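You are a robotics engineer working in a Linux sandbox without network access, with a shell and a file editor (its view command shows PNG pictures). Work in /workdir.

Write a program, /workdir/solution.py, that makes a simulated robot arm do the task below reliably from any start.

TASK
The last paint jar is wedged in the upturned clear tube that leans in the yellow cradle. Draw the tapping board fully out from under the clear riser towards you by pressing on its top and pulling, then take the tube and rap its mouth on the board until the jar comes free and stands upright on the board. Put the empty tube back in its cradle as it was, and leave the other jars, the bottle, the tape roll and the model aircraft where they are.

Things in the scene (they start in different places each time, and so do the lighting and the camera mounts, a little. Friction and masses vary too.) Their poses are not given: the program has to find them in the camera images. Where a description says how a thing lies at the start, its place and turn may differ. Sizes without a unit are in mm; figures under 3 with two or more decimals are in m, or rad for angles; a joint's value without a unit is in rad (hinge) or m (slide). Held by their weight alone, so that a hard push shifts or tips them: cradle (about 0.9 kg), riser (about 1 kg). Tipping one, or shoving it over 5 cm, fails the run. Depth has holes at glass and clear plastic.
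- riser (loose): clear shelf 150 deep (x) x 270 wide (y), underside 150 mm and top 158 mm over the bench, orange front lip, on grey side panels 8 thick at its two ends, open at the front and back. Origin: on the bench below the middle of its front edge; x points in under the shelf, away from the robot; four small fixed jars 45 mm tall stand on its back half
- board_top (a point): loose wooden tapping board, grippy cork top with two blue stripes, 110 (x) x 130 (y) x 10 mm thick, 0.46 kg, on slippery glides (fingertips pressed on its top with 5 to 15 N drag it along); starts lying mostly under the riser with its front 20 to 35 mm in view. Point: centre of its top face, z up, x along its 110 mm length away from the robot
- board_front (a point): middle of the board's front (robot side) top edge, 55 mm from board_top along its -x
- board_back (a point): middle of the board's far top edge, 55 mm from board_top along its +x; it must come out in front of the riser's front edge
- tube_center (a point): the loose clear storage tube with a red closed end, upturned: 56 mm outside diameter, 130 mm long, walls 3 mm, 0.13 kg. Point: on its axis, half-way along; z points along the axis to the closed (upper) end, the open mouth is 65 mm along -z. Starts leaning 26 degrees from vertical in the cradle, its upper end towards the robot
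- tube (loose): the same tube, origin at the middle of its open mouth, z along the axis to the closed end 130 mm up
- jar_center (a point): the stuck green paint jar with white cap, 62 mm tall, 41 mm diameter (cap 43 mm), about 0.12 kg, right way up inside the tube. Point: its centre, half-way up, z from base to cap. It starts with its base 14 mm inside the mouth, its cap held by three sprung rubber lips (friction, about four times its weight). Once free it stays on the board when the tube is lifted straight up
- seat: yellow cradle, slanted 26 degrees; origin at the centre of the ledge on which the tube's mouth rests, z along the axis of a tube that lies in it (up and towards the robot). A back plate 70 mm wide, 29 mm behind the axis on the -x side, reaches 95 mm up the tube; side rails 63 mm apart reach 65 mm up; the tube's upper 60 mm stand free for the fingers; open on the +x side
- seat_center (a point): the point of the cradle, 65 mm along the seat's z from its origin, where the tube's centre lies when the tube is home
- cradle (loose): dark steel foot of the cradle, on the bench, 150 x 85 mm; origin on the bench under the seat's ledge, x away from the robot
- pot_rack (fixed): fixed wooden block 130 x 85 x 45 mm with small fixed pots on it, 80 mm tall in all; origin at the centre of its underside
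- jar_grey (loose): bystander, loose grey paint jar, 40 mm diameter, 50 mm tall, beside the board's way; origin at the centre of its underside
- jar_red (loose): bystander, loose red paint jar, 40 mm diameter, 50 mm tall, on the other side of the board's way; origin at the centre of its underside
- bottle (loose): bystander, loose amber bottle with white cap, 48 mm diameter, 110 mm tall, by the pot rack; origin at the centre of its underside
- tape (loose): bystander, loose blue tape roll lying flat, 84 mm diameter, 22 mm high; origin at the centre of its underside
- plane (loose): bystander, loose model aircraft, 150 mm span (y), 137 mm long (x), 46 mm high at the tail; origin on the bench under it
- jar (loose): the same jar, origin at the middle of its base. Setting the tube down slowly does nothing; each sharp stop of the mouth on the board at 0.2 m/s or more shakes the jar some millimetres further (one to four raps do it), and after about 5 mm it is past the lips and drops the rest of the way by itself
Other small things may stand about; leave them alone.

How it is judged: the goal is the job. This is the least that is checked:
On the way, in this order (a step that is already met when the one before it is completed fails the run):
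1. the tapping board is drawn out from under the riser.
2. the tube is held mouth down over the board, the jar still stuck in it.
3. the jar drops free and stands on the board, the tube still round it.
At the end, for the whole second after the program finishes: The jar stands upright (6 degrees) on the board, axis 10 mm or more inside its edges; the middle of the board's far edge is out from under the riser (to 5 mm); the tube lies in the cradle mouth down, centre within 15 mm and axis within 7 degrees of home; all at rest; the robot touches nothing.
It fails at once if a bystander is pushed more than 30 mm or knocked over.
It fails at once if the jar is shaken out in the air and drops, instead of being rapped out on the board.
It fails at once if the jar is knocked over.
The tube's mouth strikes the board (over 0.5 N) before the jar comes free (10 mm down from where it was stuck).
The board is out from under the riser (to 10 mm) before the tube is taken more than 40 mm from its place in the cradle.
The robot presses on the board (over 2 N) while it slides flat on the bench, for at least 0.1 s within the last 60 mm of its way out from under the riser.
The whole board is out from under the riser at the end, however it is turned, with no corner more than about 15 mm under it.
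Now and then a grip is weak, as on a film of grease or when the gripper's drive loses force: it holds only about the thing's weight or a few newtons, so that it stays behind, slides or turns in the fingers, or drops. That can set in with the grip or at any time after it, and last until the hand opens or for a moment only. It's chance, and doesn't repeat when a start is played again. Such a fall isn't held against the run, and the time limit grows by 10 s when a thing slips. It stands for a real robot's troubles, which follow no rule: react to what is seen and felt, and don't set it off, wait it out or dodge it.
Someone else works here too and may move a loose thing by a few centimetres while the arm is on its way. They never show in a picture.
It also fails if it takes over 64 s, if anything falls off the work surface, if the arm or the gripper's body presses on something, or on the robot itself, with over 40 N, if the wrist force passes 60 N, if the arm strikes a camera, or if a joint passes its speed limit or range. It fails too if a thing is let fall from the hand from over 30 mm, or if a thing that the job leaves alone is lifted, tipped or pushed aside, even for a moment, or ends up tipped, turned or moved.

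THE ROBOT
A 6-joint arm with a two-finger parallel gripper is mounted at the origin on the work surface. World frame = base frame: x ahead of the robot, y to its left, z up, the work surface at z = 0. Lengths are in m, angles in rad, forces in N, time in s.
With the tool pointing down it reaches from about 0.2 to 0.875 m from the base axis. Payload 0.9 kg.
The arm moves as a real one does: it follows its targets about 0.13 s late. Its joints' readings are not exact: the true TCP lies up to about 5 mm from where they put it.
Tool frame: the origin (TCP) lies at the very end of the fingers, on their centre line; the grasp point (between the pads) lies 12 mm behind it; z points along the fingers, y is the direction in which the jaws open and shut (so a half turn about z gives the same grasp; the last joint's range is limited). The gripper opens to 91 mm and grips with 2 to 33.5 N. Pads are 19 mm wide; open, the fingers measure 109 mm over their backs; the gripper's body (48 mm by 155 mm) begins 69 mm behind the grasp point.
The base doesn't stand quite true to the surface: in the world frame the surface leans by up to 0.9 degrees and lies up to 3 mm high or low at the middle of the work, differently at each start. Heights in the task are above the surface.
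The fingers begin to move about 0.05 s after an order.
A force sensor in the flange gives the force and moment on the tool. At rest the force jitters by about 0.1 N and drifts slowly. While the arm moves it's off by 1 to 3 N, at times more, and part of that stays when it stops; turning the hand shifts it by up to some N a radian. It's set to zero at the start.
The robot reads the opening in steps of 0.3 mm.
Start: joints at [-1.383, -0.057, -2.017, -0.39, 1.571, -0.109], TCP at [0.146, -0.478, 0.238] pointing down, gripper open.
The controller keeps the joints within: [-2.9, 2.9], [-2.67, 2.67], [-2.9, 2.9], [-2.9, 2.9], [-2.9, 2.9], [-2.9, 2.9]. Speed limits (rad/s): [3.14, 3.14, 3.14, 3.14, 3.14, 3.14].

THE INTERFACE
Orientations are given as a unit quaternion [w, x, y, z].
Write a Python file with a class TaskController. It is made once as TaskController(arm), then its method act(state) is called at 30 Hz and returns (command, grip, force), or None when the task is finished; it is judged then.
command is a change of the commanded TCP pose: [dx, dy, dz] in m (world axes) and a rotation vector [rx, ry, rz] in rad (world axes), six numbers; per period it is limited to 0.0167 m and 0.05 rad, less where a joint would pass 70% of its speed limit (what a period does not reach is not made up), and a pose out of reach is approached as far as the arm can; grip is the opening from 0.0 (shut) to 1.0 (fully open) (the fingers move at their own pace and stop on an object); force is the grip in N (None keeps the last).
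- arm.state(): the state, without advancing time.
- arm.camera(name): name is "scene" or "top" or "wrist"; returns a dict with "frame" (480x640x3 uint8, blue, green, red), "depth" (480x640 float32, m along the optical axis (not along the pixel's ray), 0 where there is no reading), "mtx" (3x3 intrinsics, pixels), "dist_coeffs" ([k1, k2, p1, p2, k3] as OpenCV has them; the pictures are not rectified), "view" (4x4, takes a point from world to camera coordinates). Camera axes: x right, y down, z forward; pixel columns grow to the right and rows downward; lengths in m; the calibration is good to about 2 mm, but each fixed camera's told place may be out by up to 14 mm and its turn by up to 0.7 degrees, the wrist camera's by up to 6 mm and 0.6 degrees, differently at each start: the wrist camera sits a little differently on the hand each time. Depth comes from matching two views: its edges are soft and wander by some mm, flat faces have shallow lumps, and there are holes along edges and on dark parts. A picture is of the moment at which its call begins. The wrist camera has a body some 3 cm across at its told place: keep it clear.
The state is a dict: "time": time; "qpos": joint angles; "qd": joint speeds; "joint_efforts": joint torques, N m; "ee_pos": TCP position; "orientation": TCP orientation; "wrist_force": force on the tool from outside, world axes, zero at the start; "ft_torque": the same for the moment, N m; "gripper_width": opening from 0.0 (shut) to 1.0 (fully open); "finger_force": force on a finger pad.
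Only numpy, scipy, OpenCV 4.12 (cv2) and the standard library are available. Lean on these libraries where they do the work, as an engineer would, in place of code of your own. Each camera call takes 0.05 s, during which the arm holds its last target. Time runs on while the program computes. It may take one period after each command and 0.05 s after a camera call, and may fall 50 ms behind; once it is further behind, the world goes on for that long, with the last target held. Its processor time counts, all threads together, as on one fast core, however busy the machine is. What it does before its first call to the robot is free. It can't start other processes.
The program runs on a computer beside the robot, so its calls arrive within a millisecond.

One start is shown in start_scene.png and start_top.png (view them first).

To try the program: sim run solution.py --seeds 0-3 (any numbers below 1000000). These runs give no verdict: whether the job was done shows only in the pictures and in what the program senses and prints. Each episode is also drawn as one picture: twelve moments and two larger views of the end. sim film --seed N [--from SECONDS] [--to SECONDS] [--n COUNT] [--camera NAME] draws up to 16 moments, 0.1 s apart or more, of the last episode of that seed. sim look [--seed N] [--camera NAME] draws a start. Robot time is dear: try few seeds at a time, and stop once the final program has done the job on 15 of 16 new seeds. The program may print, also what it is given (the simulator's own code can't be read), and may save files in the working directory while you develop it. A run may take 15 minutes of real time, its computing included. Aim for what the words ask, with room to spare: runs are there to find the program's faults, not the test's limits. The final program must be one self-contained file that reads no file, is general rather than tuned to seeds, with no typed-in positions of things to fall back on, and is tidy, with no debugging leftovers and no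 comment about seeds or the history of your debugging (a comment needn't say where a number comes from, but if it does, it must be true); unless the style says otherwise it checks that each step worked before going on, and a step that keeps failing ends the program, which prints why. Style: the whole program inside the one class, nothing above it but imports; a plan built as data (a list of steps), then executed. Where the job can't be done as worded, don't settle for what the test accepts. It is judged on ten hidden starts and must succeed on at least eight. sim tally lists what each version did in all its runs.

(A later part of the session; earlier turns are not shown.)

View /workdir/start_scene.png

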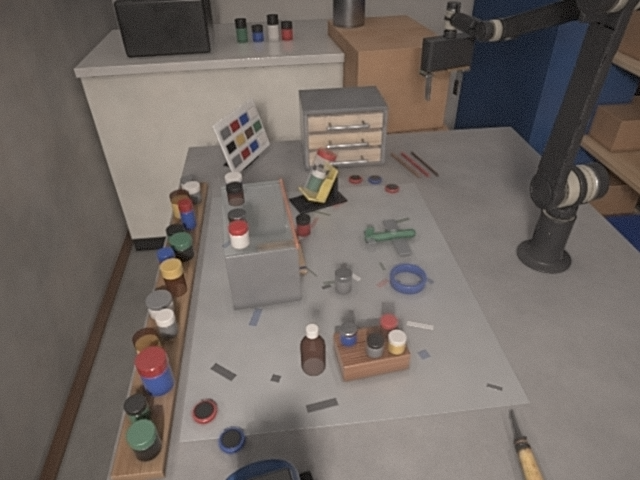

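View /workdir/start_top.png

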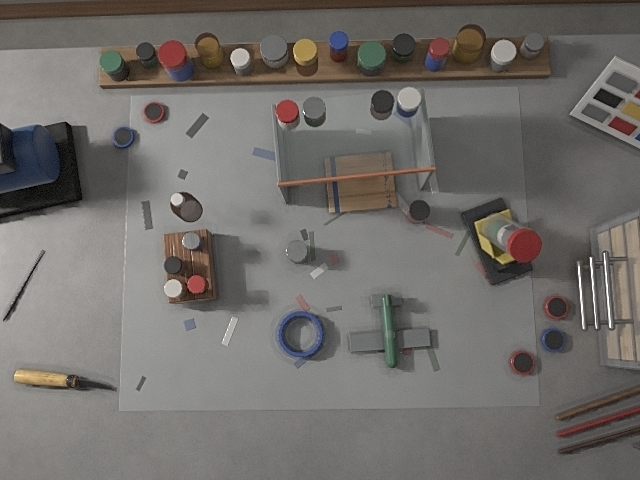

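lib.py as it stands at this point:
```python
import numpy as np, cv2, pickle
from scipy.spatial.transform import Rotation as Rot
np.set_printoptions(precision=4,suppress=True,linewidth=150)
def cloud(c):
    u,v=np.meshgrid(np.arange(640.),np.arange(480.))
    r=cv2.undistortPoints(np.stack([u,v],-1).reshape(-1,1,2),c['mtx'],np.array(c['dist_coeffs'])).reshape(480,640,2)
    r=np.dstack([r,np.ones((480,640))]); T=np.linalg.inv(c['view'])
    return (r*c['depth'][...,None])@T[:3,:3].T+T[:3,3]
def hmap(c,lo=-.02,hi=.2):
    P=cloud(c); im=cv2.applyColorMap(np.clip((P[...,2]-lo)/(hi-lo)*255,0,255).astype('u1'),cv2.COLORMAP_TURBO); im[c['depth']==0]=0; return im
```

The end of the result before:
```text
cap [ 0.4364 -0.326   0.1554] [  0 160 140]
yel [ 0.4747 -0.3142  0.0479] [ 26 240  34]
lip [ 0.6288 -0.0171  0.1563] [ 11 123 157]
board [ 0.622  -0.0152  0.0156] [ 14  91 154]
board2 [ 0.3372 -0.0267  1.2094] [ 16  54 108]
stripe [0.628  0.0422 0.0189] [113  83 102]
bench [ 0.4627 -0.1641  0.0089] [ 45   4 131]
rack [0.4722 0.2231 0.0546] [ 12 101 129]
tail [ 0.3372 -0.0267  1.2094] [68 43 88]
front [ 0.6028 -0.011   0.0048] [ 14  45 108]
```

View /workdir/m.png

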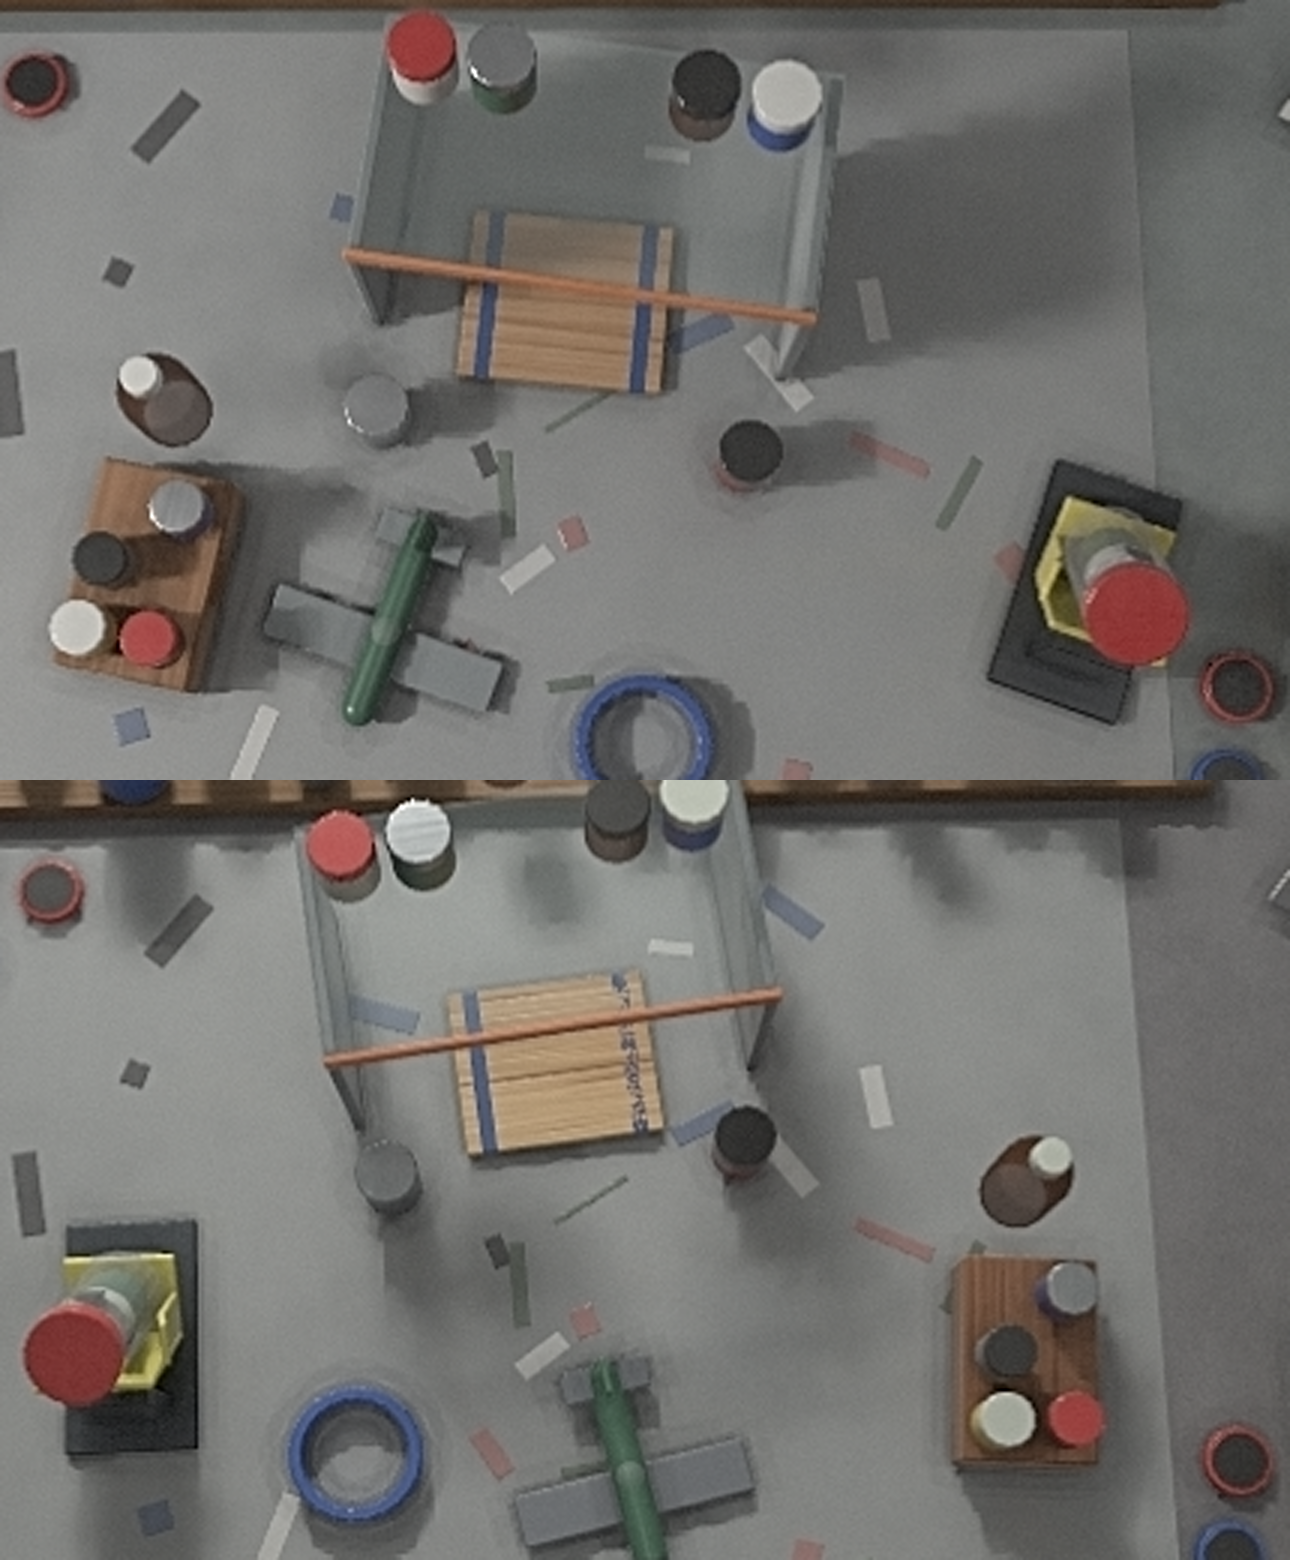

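```bash
cd /workdir; cat > ex1.py <<'E'
import numpy as np, pickle, cv2
from scipy.spatial.transform import Rotation as Rot
def cloud(c):
    u,v=np.meshgrid(np.arange(640.),np.arange(480.))
    r=cv2.undistortPoints(np.stack([u,v],-1).reshape(-1,1,2),c['mtx'],np.array(c['dist_coeffs'])).reshape(480,640,2)
    r=np.dstack([r,np.ones((480,640))]); T=np.linalg.inv(c['view'])
    return (r*c['depth'][...,None])@T[:3,:3].T+T[:3,3]
def ori(yaw,tilt):
    return Rot.from_euler('z',yaw)*Rot.from_euler('y',-tilt)*Rot.from_euler('x',np.pi)
class TaskController:
    def __init__(s, arm):
        s.arm=arm; s.g=s.run(); s.log=[]; s.pics={}; s.grip=1.;s.p=None
    def act(s, st):
        s.st=st
        if s.p is None: s.p=st['ee_pos'].copy(); s.R=Rot.from_quat(st['orientation'],scalar_first=True)
        try: p,R=next(s.g)
        except StopIteration:
            pickle.dump((s.log,s.pics),open(f'/workdir/d/e{s.id}.pkl','wb')); print(s.id); return None
        c=np.r_[p-s.p,(R*s.R.inv()).as_rotvec()]; s.p,s.R=p,R
        s.log.append(dict(st,cp=p,cR=R.as_quat()))
        return c,s.grip,20.
    def move(s,p,R,v=.3,w=.9):
        p0,R0=s.p,s.R; rv=(R*R0.inv()).as_rotvec()
        n=int(30*max(1.57*np.linalg.norm(p-p0)/v,1.57*np.linalg.norm(rv)/w,.4))
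        for i in range(1,n+1):
            a=.5-.5*np.cos(np.pi*i/n); yield p0+a*(p-p0),Rot.from_rotvec(a*rv)*R0
        for i in range(12): yield p,R
        print(s.st['time'],s.st['qpos'].round(2),(s.st['ee_pos']-p).round(4),s.st['wrist_force'].round(2))
    def snap(s,n,cams=('wrist',)):
        for c in cams: s.pics[n+c]=dict(s.arm.camera(c),st=s.st)
    def run(s):
        s.snap('start',('top','wrist','scene')); c=s.pics['starttop']; s.id=int(abs(c['view'][0,3])*1e6)
        P=cloud(c); h=cv2.cvtColor(c['frame'],cv2.COLOR_BGR2HSV)
        ok=(P[...,2]>.12)&(P[...,2]<.18)&(abs(P[...,1])<.45)
        red=ok&((h[...,0]<5)|(h[...,0]>170))&(h[...,1]>110)&(P[...,0]<.58)
        lip=ok&(h[...,0]>6)&(h[...,0]<18)&(h[...,1]>100)&(abs(P[...,1])<.25)&(P[...,0]>.5)
        cap=np.median(P[red],0); L=np.median(P[lip],0); print(cap,L)
        yield from s.move(s.p+[0,0,.06],s.R)
        yield from s.move(np.array([L[0]-.17,L[1],.2]),ori(0,.35))
        s.snap('b1',('wrist','top','scene'))
        yield from s.move(np.array([L[0]-.07,L[1],.10]),ori(0,.7))
        s.snap('b2',('wrist','top','scene'))
        yield from s.move(np.array([L[0]-.17,L[1],.25]),ori(0,.35))
        yield from s.move(cap+[-.045,0,.10],ori(0,.45))
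        s.snap('c1',('wrist','top','scene'))
        yield from s.move(cap+[-.013,0,.03],ori(0,.45))
        s.snap('c2',('wrist','top','scene'))
        yield from s.move(cap+[0,0,.08],ori(0,0))
        s.snap('c3',('wrist','top','scene'))
        s.grip=0
        for i in range(30): yield s.p,s.R
        s.snap('c4',('wrist',))
E
sim run ex1.py --seeds 0-1; ls pics
```

```text
seed 0: ran (13.85 s)
  peaks (forces smoothed over 0.04 s; joint_speed as a share of its limit): {'wrist_N': 1.57, 'joint_speed': 0.67}
  printed:
    [ 0.43759394 -0.32626602  0.15304152] [ 0.62979757 -0.02135881  0.15600078]
    0.95 [-1.38 -0.11 -1.9  -0.23  1.57 -0.11] [-0.0002 -0.0012  0.001 ] [-0.05 -0.17 -0.49]
    4.2833 [-0.2  -0.18 -2.43 -1.02  1.64 -0.19] [-0.0004 -0.0018  0.0018] [-10.77  -4.91  -3.62]
    5.5667 [-0.18  0.53 -2.37 -2.02  1.69 -0.14] [-0.0004 -0.0011  0.0024] [-8.63 -5.66 -6.13]
    7.05 [-0.2  -0.29 -2.35 -0.84  1.64 -0.19] [-0.0007 -0.0014  0.0012] [-10.56  -5.26  -3.62]
    9.0833 [-0.96 -0.14 -2.22 -0.79  1.94 -0.91] [-0.0001 -0.001   0.002 ] [-10.89  -5.49  -4.07]
    10.0333 [-0.9   0.06 -2.26 -1.05  1.92 -0.85] [-0.0003 -0.0021  0.0028] [-10.11  -5.26  -3.84]
    11.35 [-0.74  0.06 -1.91 -0.4   1.57 -0.74] [-0.0009 -0.0016  0.0015] [-12.18  -5.22  -1.1 ]
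    13576
seed 1: ran (13.95 s)
  peaks (forces smoothed over 0.04 s; joint_speed as a share of its limit): {'wrist_N': 1.62, 'joint_speed': 0.63}
  printed:
    [0.4565517  0.29315222 0.14630937] [ 0.64879085 -0.02093987  0.13865887]
    0.95 [-1.38 -0.11 -1.9  -0.23  1.57 -0.11] [ 0.0012 -0.0009  0.001 ] [-0.3   0.77 -0.48]
    4.35 [-0.19 -0.12 -2.38 -1.04  1.64 -0.18] [ 0.0016 -0.0013  0.0018] [-0.54  8.64  1.76]
    5.6333 [-0.18  0.55 -2.31 -1.99  1.69 -0.14] [ 0.0017 -0.0018  0.0022] [-2.74  8.25  3.37]
    7.1167 [-0.19 -0.22 -2.31 -0.86  1.64 -0.18] [ 0.0015 -0.0004  0.001 ] [0.26 8.59 2.07]
    9.1833 [ 0.62 -0.11 -2.27 -0.97  1.32  0.57] [ 0.0015 -0.0011  0.0018] [-0.37  7.73  2.49]
    10.1333 [ 0.58  0.1  -2.29 -1.22  1.33  0.53] [ 0.0016 -0.0003  0.0026] [-0.37  7.86  2.83]
    11.45 [ 0.47  0.06 -1.93 -0.43  1.57  0.47] [ 0.0009 -0.0008  0.0013] [ 2.76  7.81 -0.14]
    15190
seed 0 drawn, picture: /workdir/pics/film_4_0.png
seed 1 drawn, picture: /workdir/pics/film_4_1.png
2 run
film_4_0.png
film_4_1.png
look_1.png
look_2.png
look_3.png
look_4.png
look_5.png
look_6.png
look_7.png
```

```bash
cd /workdir; python3 -c "
from lib import *
log,p=pickle.load(open('d/e13576.pkl','rb'))
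cv2.imwrite('m.png',np.vstack([np.hstack([p[n+'wrist']['frame'],hmap(p[n+'wrist']),p[n+'scene']['frame']]) for n in ('b1','b2','c1','c2')]))
cv2.imwrite('m2.png',np.vstack([np.hstack([p[n+'wrist']['frame'],hmap(p[n+'wrist'],0,.3),p['c3top']['frame']]) for n in ('c3','c4')]))
"
```

View /workdir/m.png

View /workdir/m2.png

View /workdir/pics/film_4_1.png

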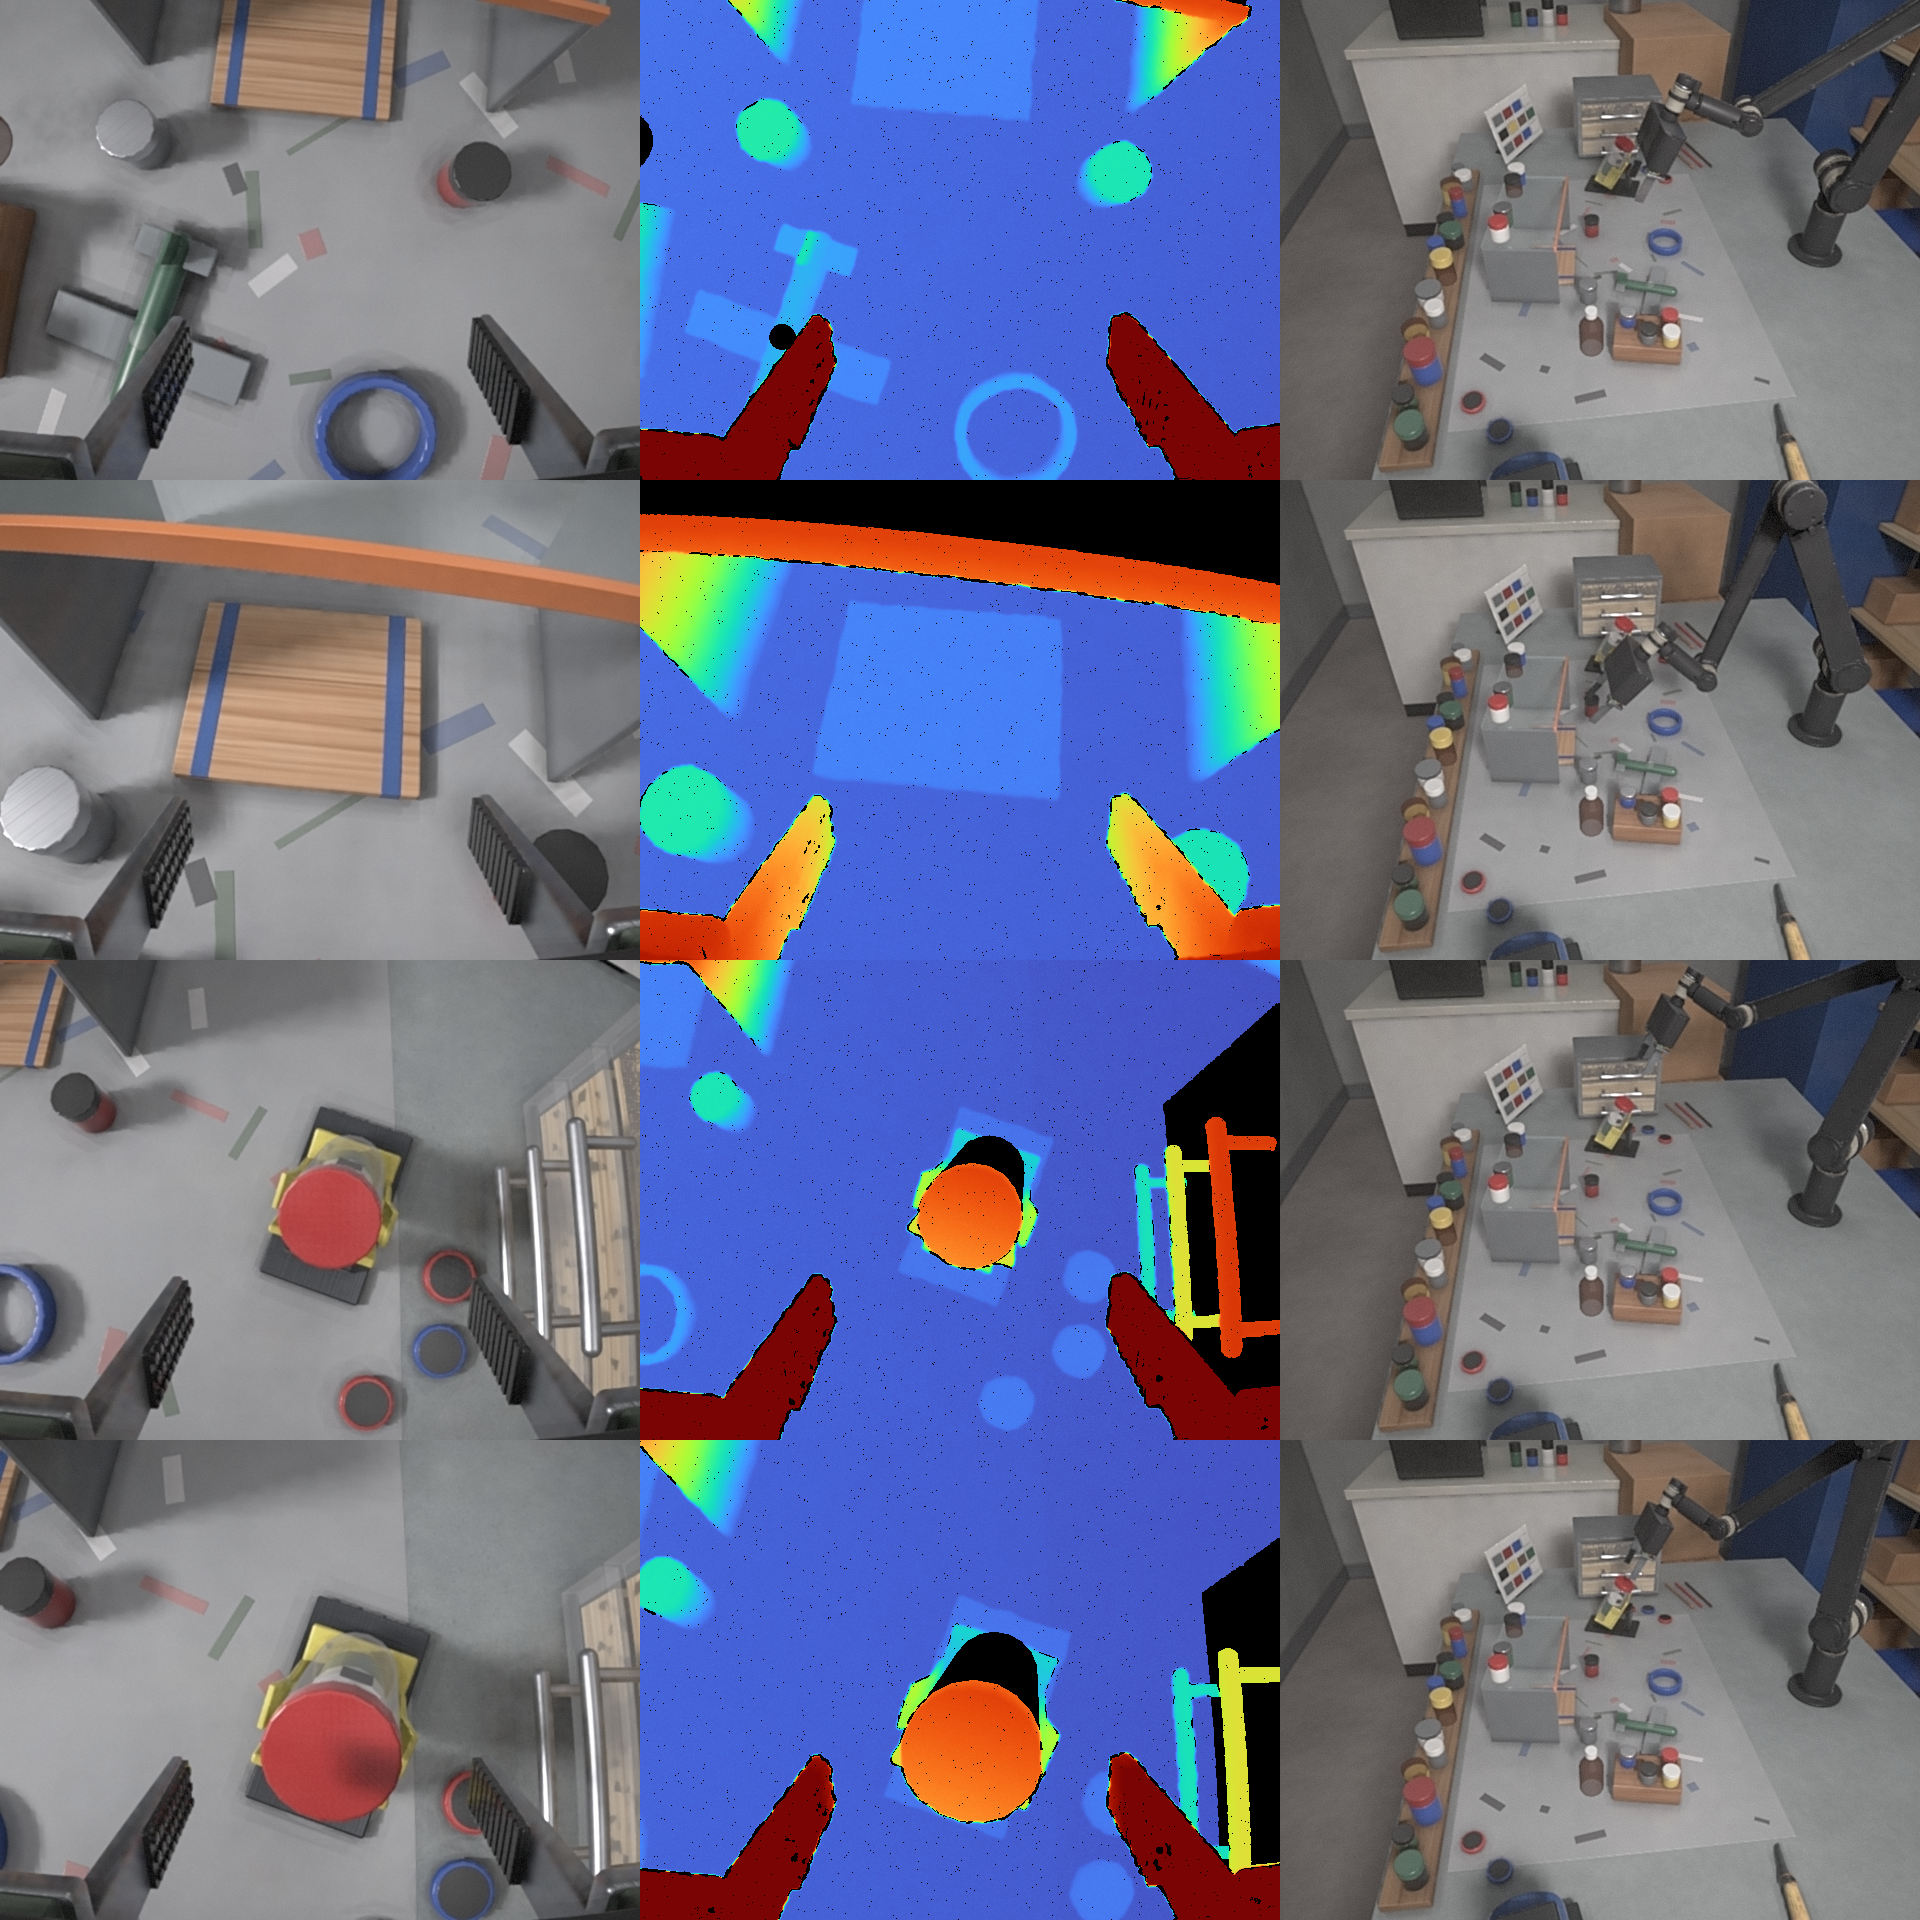

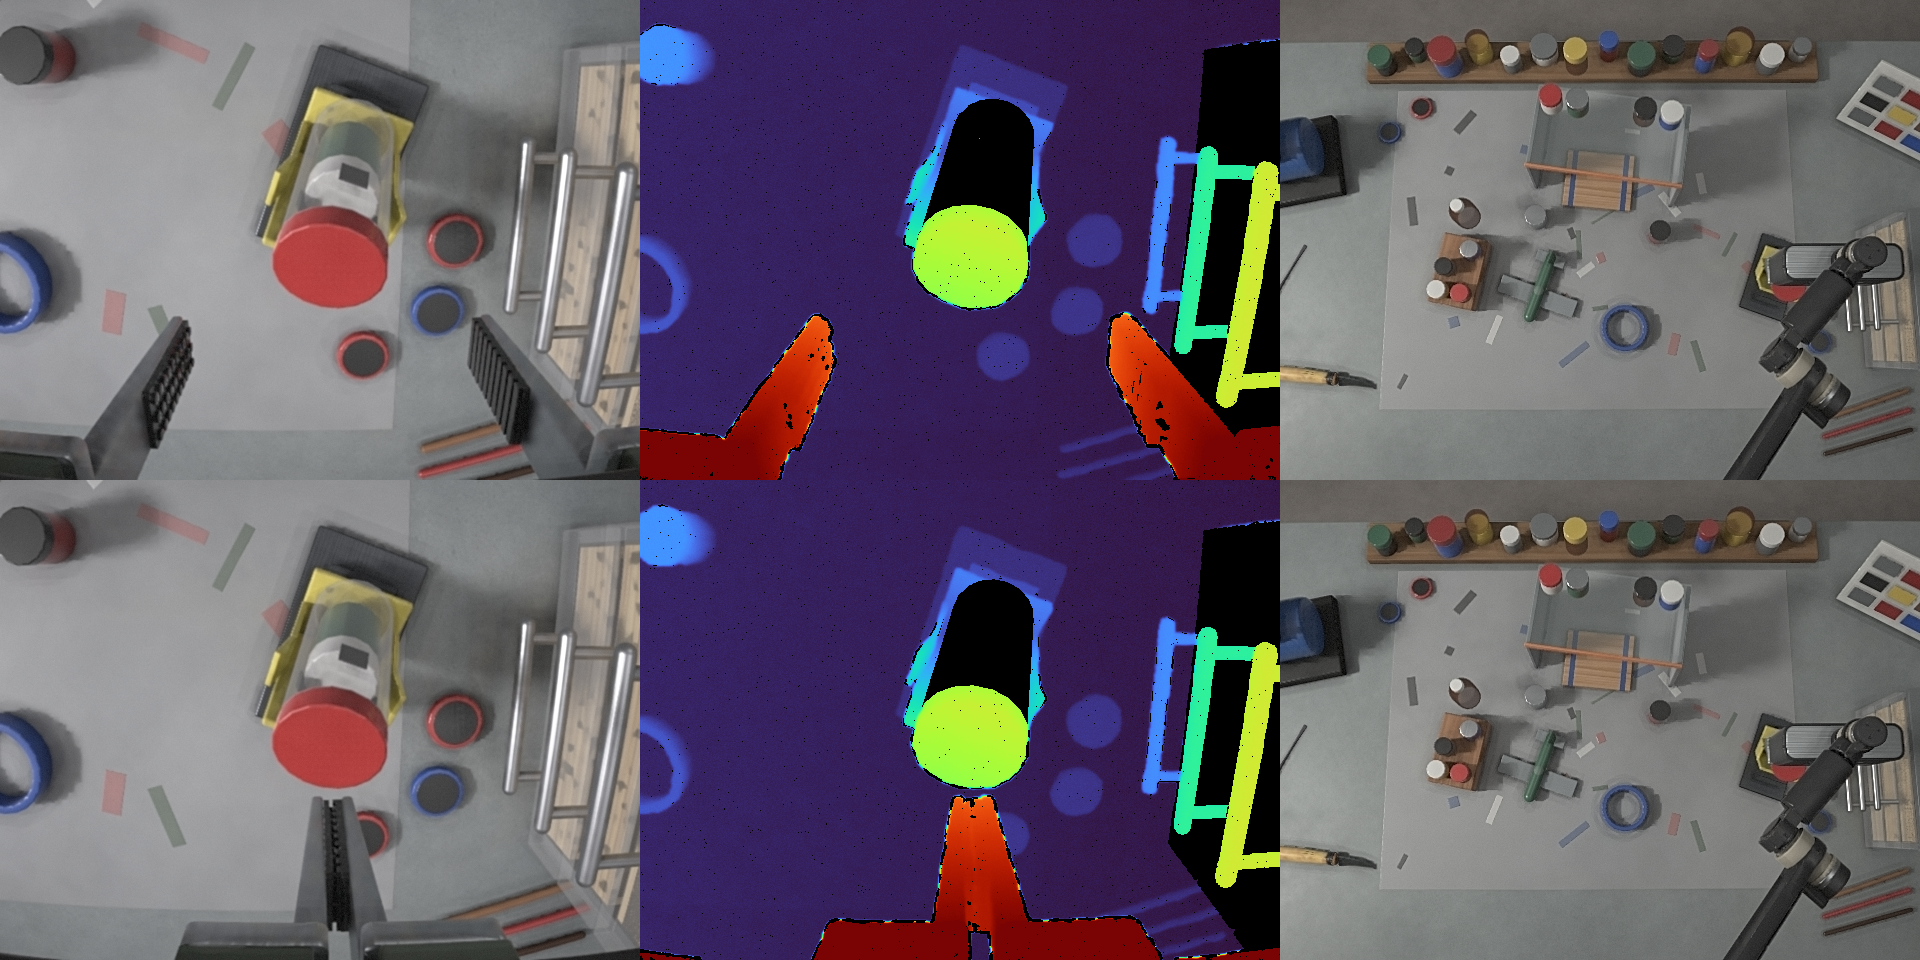

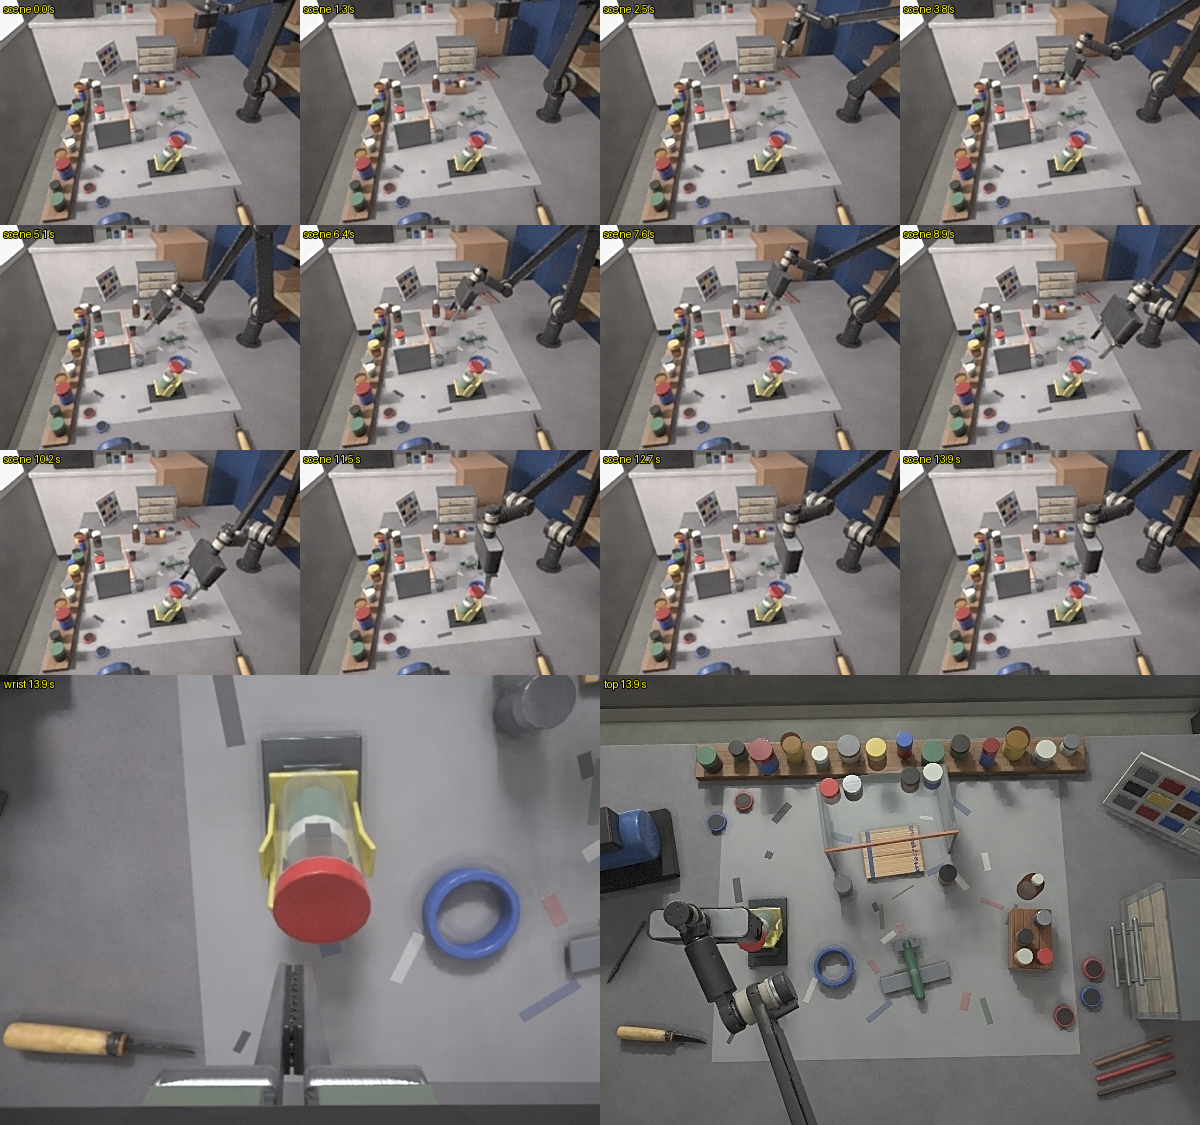

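```bash
cd /workdir; cat > kin.py <<'E'
from lib import *
from scipy.optimize import least_squares
L=[]
for f in ('13576','15190'): L+=pickle.load(open(f'd/e{f}.pkl','rb'))[0]
q=np.array([l['qpos'] for l in L]); P=np.array([l['ee_pos'] for l in L]); R=Rot.from_quat([l['orientation'] for l in L],scalar_first=True).as_matrix()
def feats(q,R):
    c,s=np.cos(q[:,0]),np.sin(q[:,0]); r=np.c_[c,s,0*c]; t=np.c_[-s,c,0*c]; z=np.c_[0*c,0*c,1+0*c]
    a2=q[:,1];a3=a2-q[:,2];a4=a3+q[:,3]
    d=lambda a:np.sin(a)[:,None]*r+np.cos(a)[:,None]*z
    return [z,r,t,d(a2),d(a2+np.pi/2),d(a3),d(a3+np.pi/2),d(a4),R[:,:,2]]
A=np.stack([f.ravel() for f in feats(q,R)],1); x=np.linalg.lstsq(A,P.ravel(),rcond=None)[0]; print(x,np.std(A@x-P.ravel()))
for f in ('13576','15190'):
    log,p=pickle.load(open(f'd/e{f}.pkl','rb'))
    for l in log[140:190:2]: print(round(l['time'],3),l['cp'],l['ee_pos'],l['wrist_force'],l['ft_torque'])
    print([round(l['gripper_width'],2) for l in log[-30:]])
E
python3 kin.py
python3 -c "
from lib import *
out=[]
for f in ('13576','15190'):
  log,p=pickle.load(open(f'd/e{f}.pkl','rb'))
  for n in ('b1','b2','c1','c2','c3'):
    c=p[n+'wrist'];P=cloud(c);h=cv2.cvtColor(c['frame'],cv2.COLOR_BGR2HSV); ok=c['depth']>0
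    m=ok&(P[...,2]<.012)&(h[...,1]<40); X=P[m][::20]
    for i in range(4):
      k=np.linalg.lstsq(np.c_[X[:,:2]-[.5,0],np.ones(len(X))],X[:,2],rcond=None)[0]; r=X[:,2]-np.c_[X[:,:2]-[.5,0],np.ones(len(X))]@k; X=X[abs(r)<2*r.std()]
    print(n,'plane',k,r.std())
    red=ok&((h[...,0]<5)|(h[...,0]>170))&(h[...,1]>110)&(P[...,2]>.11)
    if n[0]=='c':
      red=cv2.erode(red.astype('u1'),np.ones((3,3)))>0
      X=P[red]
      for i in range(4):
        mu=X.mean(0);u,s,v=np.linalg.svd(X-mu,full_matrices=False);r=(X-mu)@v[2];X=X[abs(r)<2.5*r.std()]
      nn=v[2]*np.sign(v[2,2]);print('  cap',cv2.minEnclosingCircle(((X-mu)@v[:2].T*1000).astype('f4')),mu,nn,np.degrees(np.arccos(nn[2])),np.degrees(np.arctan2(-nn[1],-nn[0])),r.std())
  out.append(cv2.resize(p['c3wrist']['frame'][20:340,180:480],None,fx=3,fy=3,interpolation=cv2.INTER_CUBIC))
  sc=p['c3scene']['frame']
out2=cv2.resize(sc[220:380,260:460],None,fx=6,fy=6,interpolation=cv2.INTER_CUBIC)
cv2.imwrite('m.png',np.hstack([out[0],out2]))
"
```

View /workdir/m.png

```text
[ 0.2073 -0.      0.0545  0.4008  0.      0.3955  0.      0.154   0.2188] 1.0741440690440335e-16
4.967 [ 0.5476 -0.0214  0.1122] [ 0.5214 -0.0237  0.1429] [-9.1038 -5.4712 -4.1089] [-0.1879  0.6707 -0.0195]
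5.033 [ 0.5553 -0.0214  0.1045] [ 0.5337 -0.0237  0.1296] [-8.1785 -5.7286 -5.8565] [-0.1746  0.6494 -0.0317]
5.1 [ 0.5593 -0.0214  0.1005] [ 0.5441 -0.0238  0.1182] [-10.3363  -4.9377  -7.1478] [-0.1711  0.7068 -0.022 ]
5.167 [ 0.5598 -0.0214  0.1   ] [ 0.5517 -0.0242  0.1094] [-9.4703 -7.2    -6.9279] [-0.1758  0.7008 -0.0426]
5.233 [ 0.5598 -0.0214  0.1   ] [ 0.5561 -0.0248  0.1042] [-7.9202 -5.7051 -6.401 ] [-0.1634  0.7105 -0.0419]
5.3 [ 0.5598 -0.0214  0.1   ] [ 0.5581 -0.0249  0.1023] [-7.9334 -5.0417 -6.7161] [-0.1668  0.7208 -0.0345]
5.367 [ 0.5598 -0.0214  0.1   ] [ 0.5589 -0.0245  0.1021] [-8.5099 -4.993  -5.8597] [-0.1697  0.7247 -0.0347]
5.433 [ 0.5598 -0.0214  0.1   ] [ 0.5593 -0.0237  0.1023] [-8.6513 -5.5011 -6.1633] [-0.1981  0.7145 -0.0611]
5.5 [ 0.5598 -0.0214  0.1   ] [ 0.5594 -0.0225  0.1024] [-8.9286 -5.0597 -6.4084] [-0.1464  0.7278 -0.0117]
5.567 [ 0.5595 -0.0214  0.1005] [ 0.5594 -0.0224  0.1024] [-8.6277 -5.6614 -6.1306] [-0.1735  0.7189 -0.0443]
5.783 [ 0.557  -0.0214  0.1042] [ 0.5594 -0.0224  0.1023] [-8.4739 -5.7582 -6.1502] [-0.1956  0.7137 -0.0523]
5.85 [ 0.5521 -0.0214  0.1115] [ 0.559  -0.0224  0.1026] [-7.9979 -5.4126 -6.901 ] [-0.1752  0.7247 -0.0468]
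5.917 [ 0.5452 -0.0214  0.122 ] [ 0.5567 -0.0224  0.1055] [-7.6227 -6.1864 -6.3874] [-0.197   0.7296 -0.0621]
5.983 [ 0.5364 -0.0214  0.1351] [ 0.5525 -0.0224  0.1117] [-7.8463 -4.3252 -5.9135] [-0.1631  0.73   -0.0203]
6.05 [ 0.5263 -0.0214  0.1502] [ 0.5464 -0.0226  0.1213] [-8.5446 -5.1389 -6.2656] [-0.1879  0.7205 -0.0202]
6.117 [ 0.5154 -0.0214  0.1666] [ 0.5387 -0.0229  0.1338] [-8.9679 -4.9857 -6.2424] [-0.1914  0.693  -0.0376]
6.183 [ 0.5042 -0.0214  0.1834] [ 0.5297 -0.0233  0.1485] [-9.3185 -5.6106 -4.7295] [-0.1903  0.6795 -0.0293]
6.25 [ 0.4933 -0.0214  0.1998] [ 0.5196 -0.0234  0.1646] [-10.3428  -5.5528  -4.903 ] [-0.1737  0.6587 -0.007 ]
6.317 [ 0.4832 -0.0214  0.2149] [ 0.5086 -0.0231  0.1807] [-10.9328  -6.4462  -3.7708] [-0.1838  0.6448 -0.0129]
6.383 [ 0.4744 -0.0214  0.228 ] [ 0.4974 -0.0224  0.1963] [-10.0721  -5.4949  -4.334 ] [-0.1485  0.6249  0.0216]
6.45 [ 0.4675 -0.0214  0.2385] [ 0.4873 -0.0225  0.2115] [-10.1889  -4.6166  -4.4016] [-0.1806  0.6081  0.0099]
6.517 [ 0.4626 -0.0214  0.2458] [ 0.4782 -0.0224  0.2251] [-11.5818  -6.3563  -4.6713] [-0.1882  0.5997  0.0131]
6.583 [ 0.4601 -0.0214  0.2495] [ 0.4707 -0.0224  0.2363] [-11.1309  -5.7199  -3.5599] [-0.181   0.5878  0.0235]
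6.65 [ 0.4598 -0.0214  0.25  ] [ 0.4652 -0.0223  0.2444] [-9.5365 -5.5069 -3.5589] [-0.1873  0.5746  0.0157]
6.717 [ 0.4598 -0.0214  0.25  ] [ 0.4619 -0.0223  0.2492] [-10.1009  -5.4814  -2.83  ] [-0.1822  0.5727  0.0221]
[1.0, 1.0, 0.99, 0.96, 0.92, 0.87, 0.82, 0.77, 0.72, 0.66, 0.61, 0.55, 0.5, 0.45, 0.39, 0.33, 0.28, 0.23, 0.17, 0.12, 0.06, 0.03, 0.01, 0.01, 0.0, 0.0, 0.0, 0.0, 0.0, 0.0]
4.967 [ 0.5558 -0.0209  0.123 ] [ 0.5293 -0.0227  0.1569] [-1.8032  6.4071  3.1984] [-0.0327  0.241   0.1259]
5.033 [ 0.5666 -0.0209  0.1122] [ 0.5424 -0.0227  0.1426] [-2.3075  7.6023  3.9421] [-0.0436  0.2371  0.1207]
5.1 [ 0.5743 -0.0209  0.1045] [ 0.5548 -0.023   0.1293] [-1.245   9.3728  2.6027] [-0.0492  0.2677  0.1392]
5.167 [ 0.5783 -0.0209  0.1005] [ 0.5652 -0.0238  0.1179] [-2.1394  8.1688  3.0312] [-0.0482  0.2702  0.1264]
5.233 [ 0.5788 -0.0209  0.1   ] [ 0.5728 -0.0242  0.1091] [-1.7008 10.204   2.0399] [-0.0588  0.2947  0.1333]
5.3 [ 0.5788 -0.0209  0.1   ] [ 0.5772 -0.0241  0.1039] [-2.6728  7.6895  2.857 ] [-0.0568  0.3037  0.1202]
5.367 [ 0.5788 -0.0209  0.1   ] [ 0.5792 -0.024   0.102 ] [-2.6243  8.1021  3.2551] [-0.0644  0.3003  0.1145]
5.433 [ 0.5788 -0.0209  0.1   ] [ 0.58   -0.0237  0.1019] [-2.56    7.6899  3.1742] [-0.0548  0.2907  0.1032]
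5.5 [ 0.5788 -0.0209  0.1   ] [ 0.5804 -0.0233  0.102 ] [-2.8252  7.6336  3.3613] [-0.056   0.2986  0.1142]
5.567 [ 0.5788 -0.0209  0.1   ] [ 0.5805 -0.023   0.1022] [-2.3345  8.3412  3.7131] [-0.0619  0.2994  0.1149]
5.633 [ 0.5785 -0.0209  0.1005] [ 0.5805 -0.0227  0.1022] [-2.7414  8.2456  3.3674] [-0.0568  0.294   0.106 ]
5.85 [ 0.576  -0.0209  0.1042] [ 0.5805 -0.0222  0.1021] [-2.9993  7.9472  3.416 ] [-0.0588  0.2917  0.105 ]
5.917 [ 0.5711 -0.0209  0.1115] [ 0.5801 -0.0221  0.1024] [-3.0907  8.2262  2.5344] [-0.0717  0.3039  0.116 ]
5.983 [ 0.5641 -0.0209  0.122 ] [ 0.5778 -0.0218  0.1052] [-3.9853  7.3439  1.8393] [-0.0539  0.3201  0.1071]
6.05 [ 0.5554 -0.0209  0.1351] [ 0.5737 -0.0215  0.1115] [-1.0958  7.5453  2.917 ] [-0.053   0.3168  0.1179]
6.117 [ 0.5453 -0.0209  0.1502] [ 0.5676 -0.0213  0.1211] [-1.656   8.9198  2.0377] [-0.0451  0.3064  0.1134]
6.183 [ 0.5344 -0.0209  0.1666] [ 0.5599 -0.0213  0.1335] [-1.4674  8.4881  2.2812] [-0.0488  0.2988  0.1183]
6.25 [ 0.5232 -0.0209  0.1834] [ 0.5508 -0.0213  0.1482] [-1.3747  9.6475  3.2162] [-0.0433  0.2777  0.1217]
6.317 [ 0.5123 -0.0209  0.1998] [ 0.5408 -0.0214  0.1643] [-1.7293  8.6371  1.4643] [-0.0427  0.2489  0.1376]
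6.383 [ 0.5022 -0.0209  0.2149] [ 0.5299 -0.0213  0.1807] [-1.7117  8.672   2.4911] [-0.0397  0.2237  0.1343]
6.45 [ 0.4934 -0.0209  0.228 ] [ 0.5186 -0.021   0.1962] [0.2296 7.9928 1.3786] [-0.0349  0.2303  0.1334]
6.517 [ 0.4865 -0.0209  0.2385] [ 0.5084 -0.0204  0.2113] [-0.7188  7.618   2.4182] [-0.0269  0.2036  0.1364]
6.583 [ 0.4816 -0.0209  0.2458] [ 0.4995 -0.0195  0.2249] [-1.018   8.6379  3.4185] [0.0221 0.1854 0.1475]
6.65 [ 0.4791 -0.0209  0.2495] [ 0.492  -0.0198  0.2361] [-0.1646  7.8722  2.5404] [-0.0148  0.1851  0.1438]
6.717 [ 0.4788 -0.0209  0.25  ] [ 0.4865 -0.0197  0.2442] [-0.8104  6.7323  2.7049] [-0.0092  0.19    0.1328]
[1.0, 1.0, 0.99, 0.96, 0.92, 0.87, 0.82, 0.77, 0.72, 0.66, 0.61, 0.55, 0.5, 0.45, 0.39, 0.33, 0.28, 0.23, 0.17, 0.12, 0.06, 0.03, 0.01, 0.01, 0.0, 0.0, 0.0, 0.0, 0.0, 0.0]
b1 plane [0.0035 0.0126 0.0069] 0.0006116322222373965
b2 plane [0.0035 0.012  0.0055] 0.0005698723429938596
c1 plane [-0.001   0.0102  0.0064] 0.0006963545597623127
  cap ((0.9266406893730164, 0.15782855451107025), 27.871553421020508) [ 0.4286 -0.3308  0.1538] [-0.4108  0.1421  0.9006] 25.762092566490715 -19.080311295814475 0.0006186397363777104
c2 plane [-0.0007  0.0105  0.0067] 0.00064274186611192
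  cap ((1.1026016473770142, -0.010448786430060863), 28.33380126953125) [ 0.4291 -0.3311  0.1541] [-0.4108  0.141   0.9008] 25.74125771680966 -18.947326062447196 0.0005617021553139522
c3 plane [0.0011 0.0112 0.0086] 0.0006621237805310652
  cap ((2.9158430099487305, -0.19760620594024658), 28.70281982421875) [ 0.4323 -0.3312  0.1566] [-0.4081  0.1381  0.9024] 25.520816505137873 -18.70134093131965 0.0006011363329959407
b1 plane [-0.0094 -0.0023  0.0034] 0.0006376952763877297
b2 plane [-0.009  -0.002   0.0025] 0.0005719445959283547
c1 plane [-0.009   0.0027  0.0023] 0.000684026065621084
  cap ((1.0692799091339111, -0.3237062990665436), 27.620912551879883) [0.4622 0.2822 0.154 ] [-0.4346 -0.0159  0.9005] 25.77863051981407 2.0944268232703522 0.0006210553717098564
c2 plane [-0.0091  0.0022  0.0026] 0.0006360947648686222
  cap ((1.0040109157562256, -0.11107274889945984), 28.08530616760254) [0.4625 0.2821 0.1543] [-0.4293 -0.0141  0.9031] 25.435817586043445 1.8782975843186585 0.000569615491290102
c3 plane [-0.0084  0.0013  0.0035] 0.000659232245762362
  cap ((2.664928674697876, 0.21618340909481049), 28.29098129272461) [0.4653 0.2823 0.1559] [-0.4239 -0.0126  0.9056] 25.09301163179106 1.6994201745328952 0.0006158942803254384
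```

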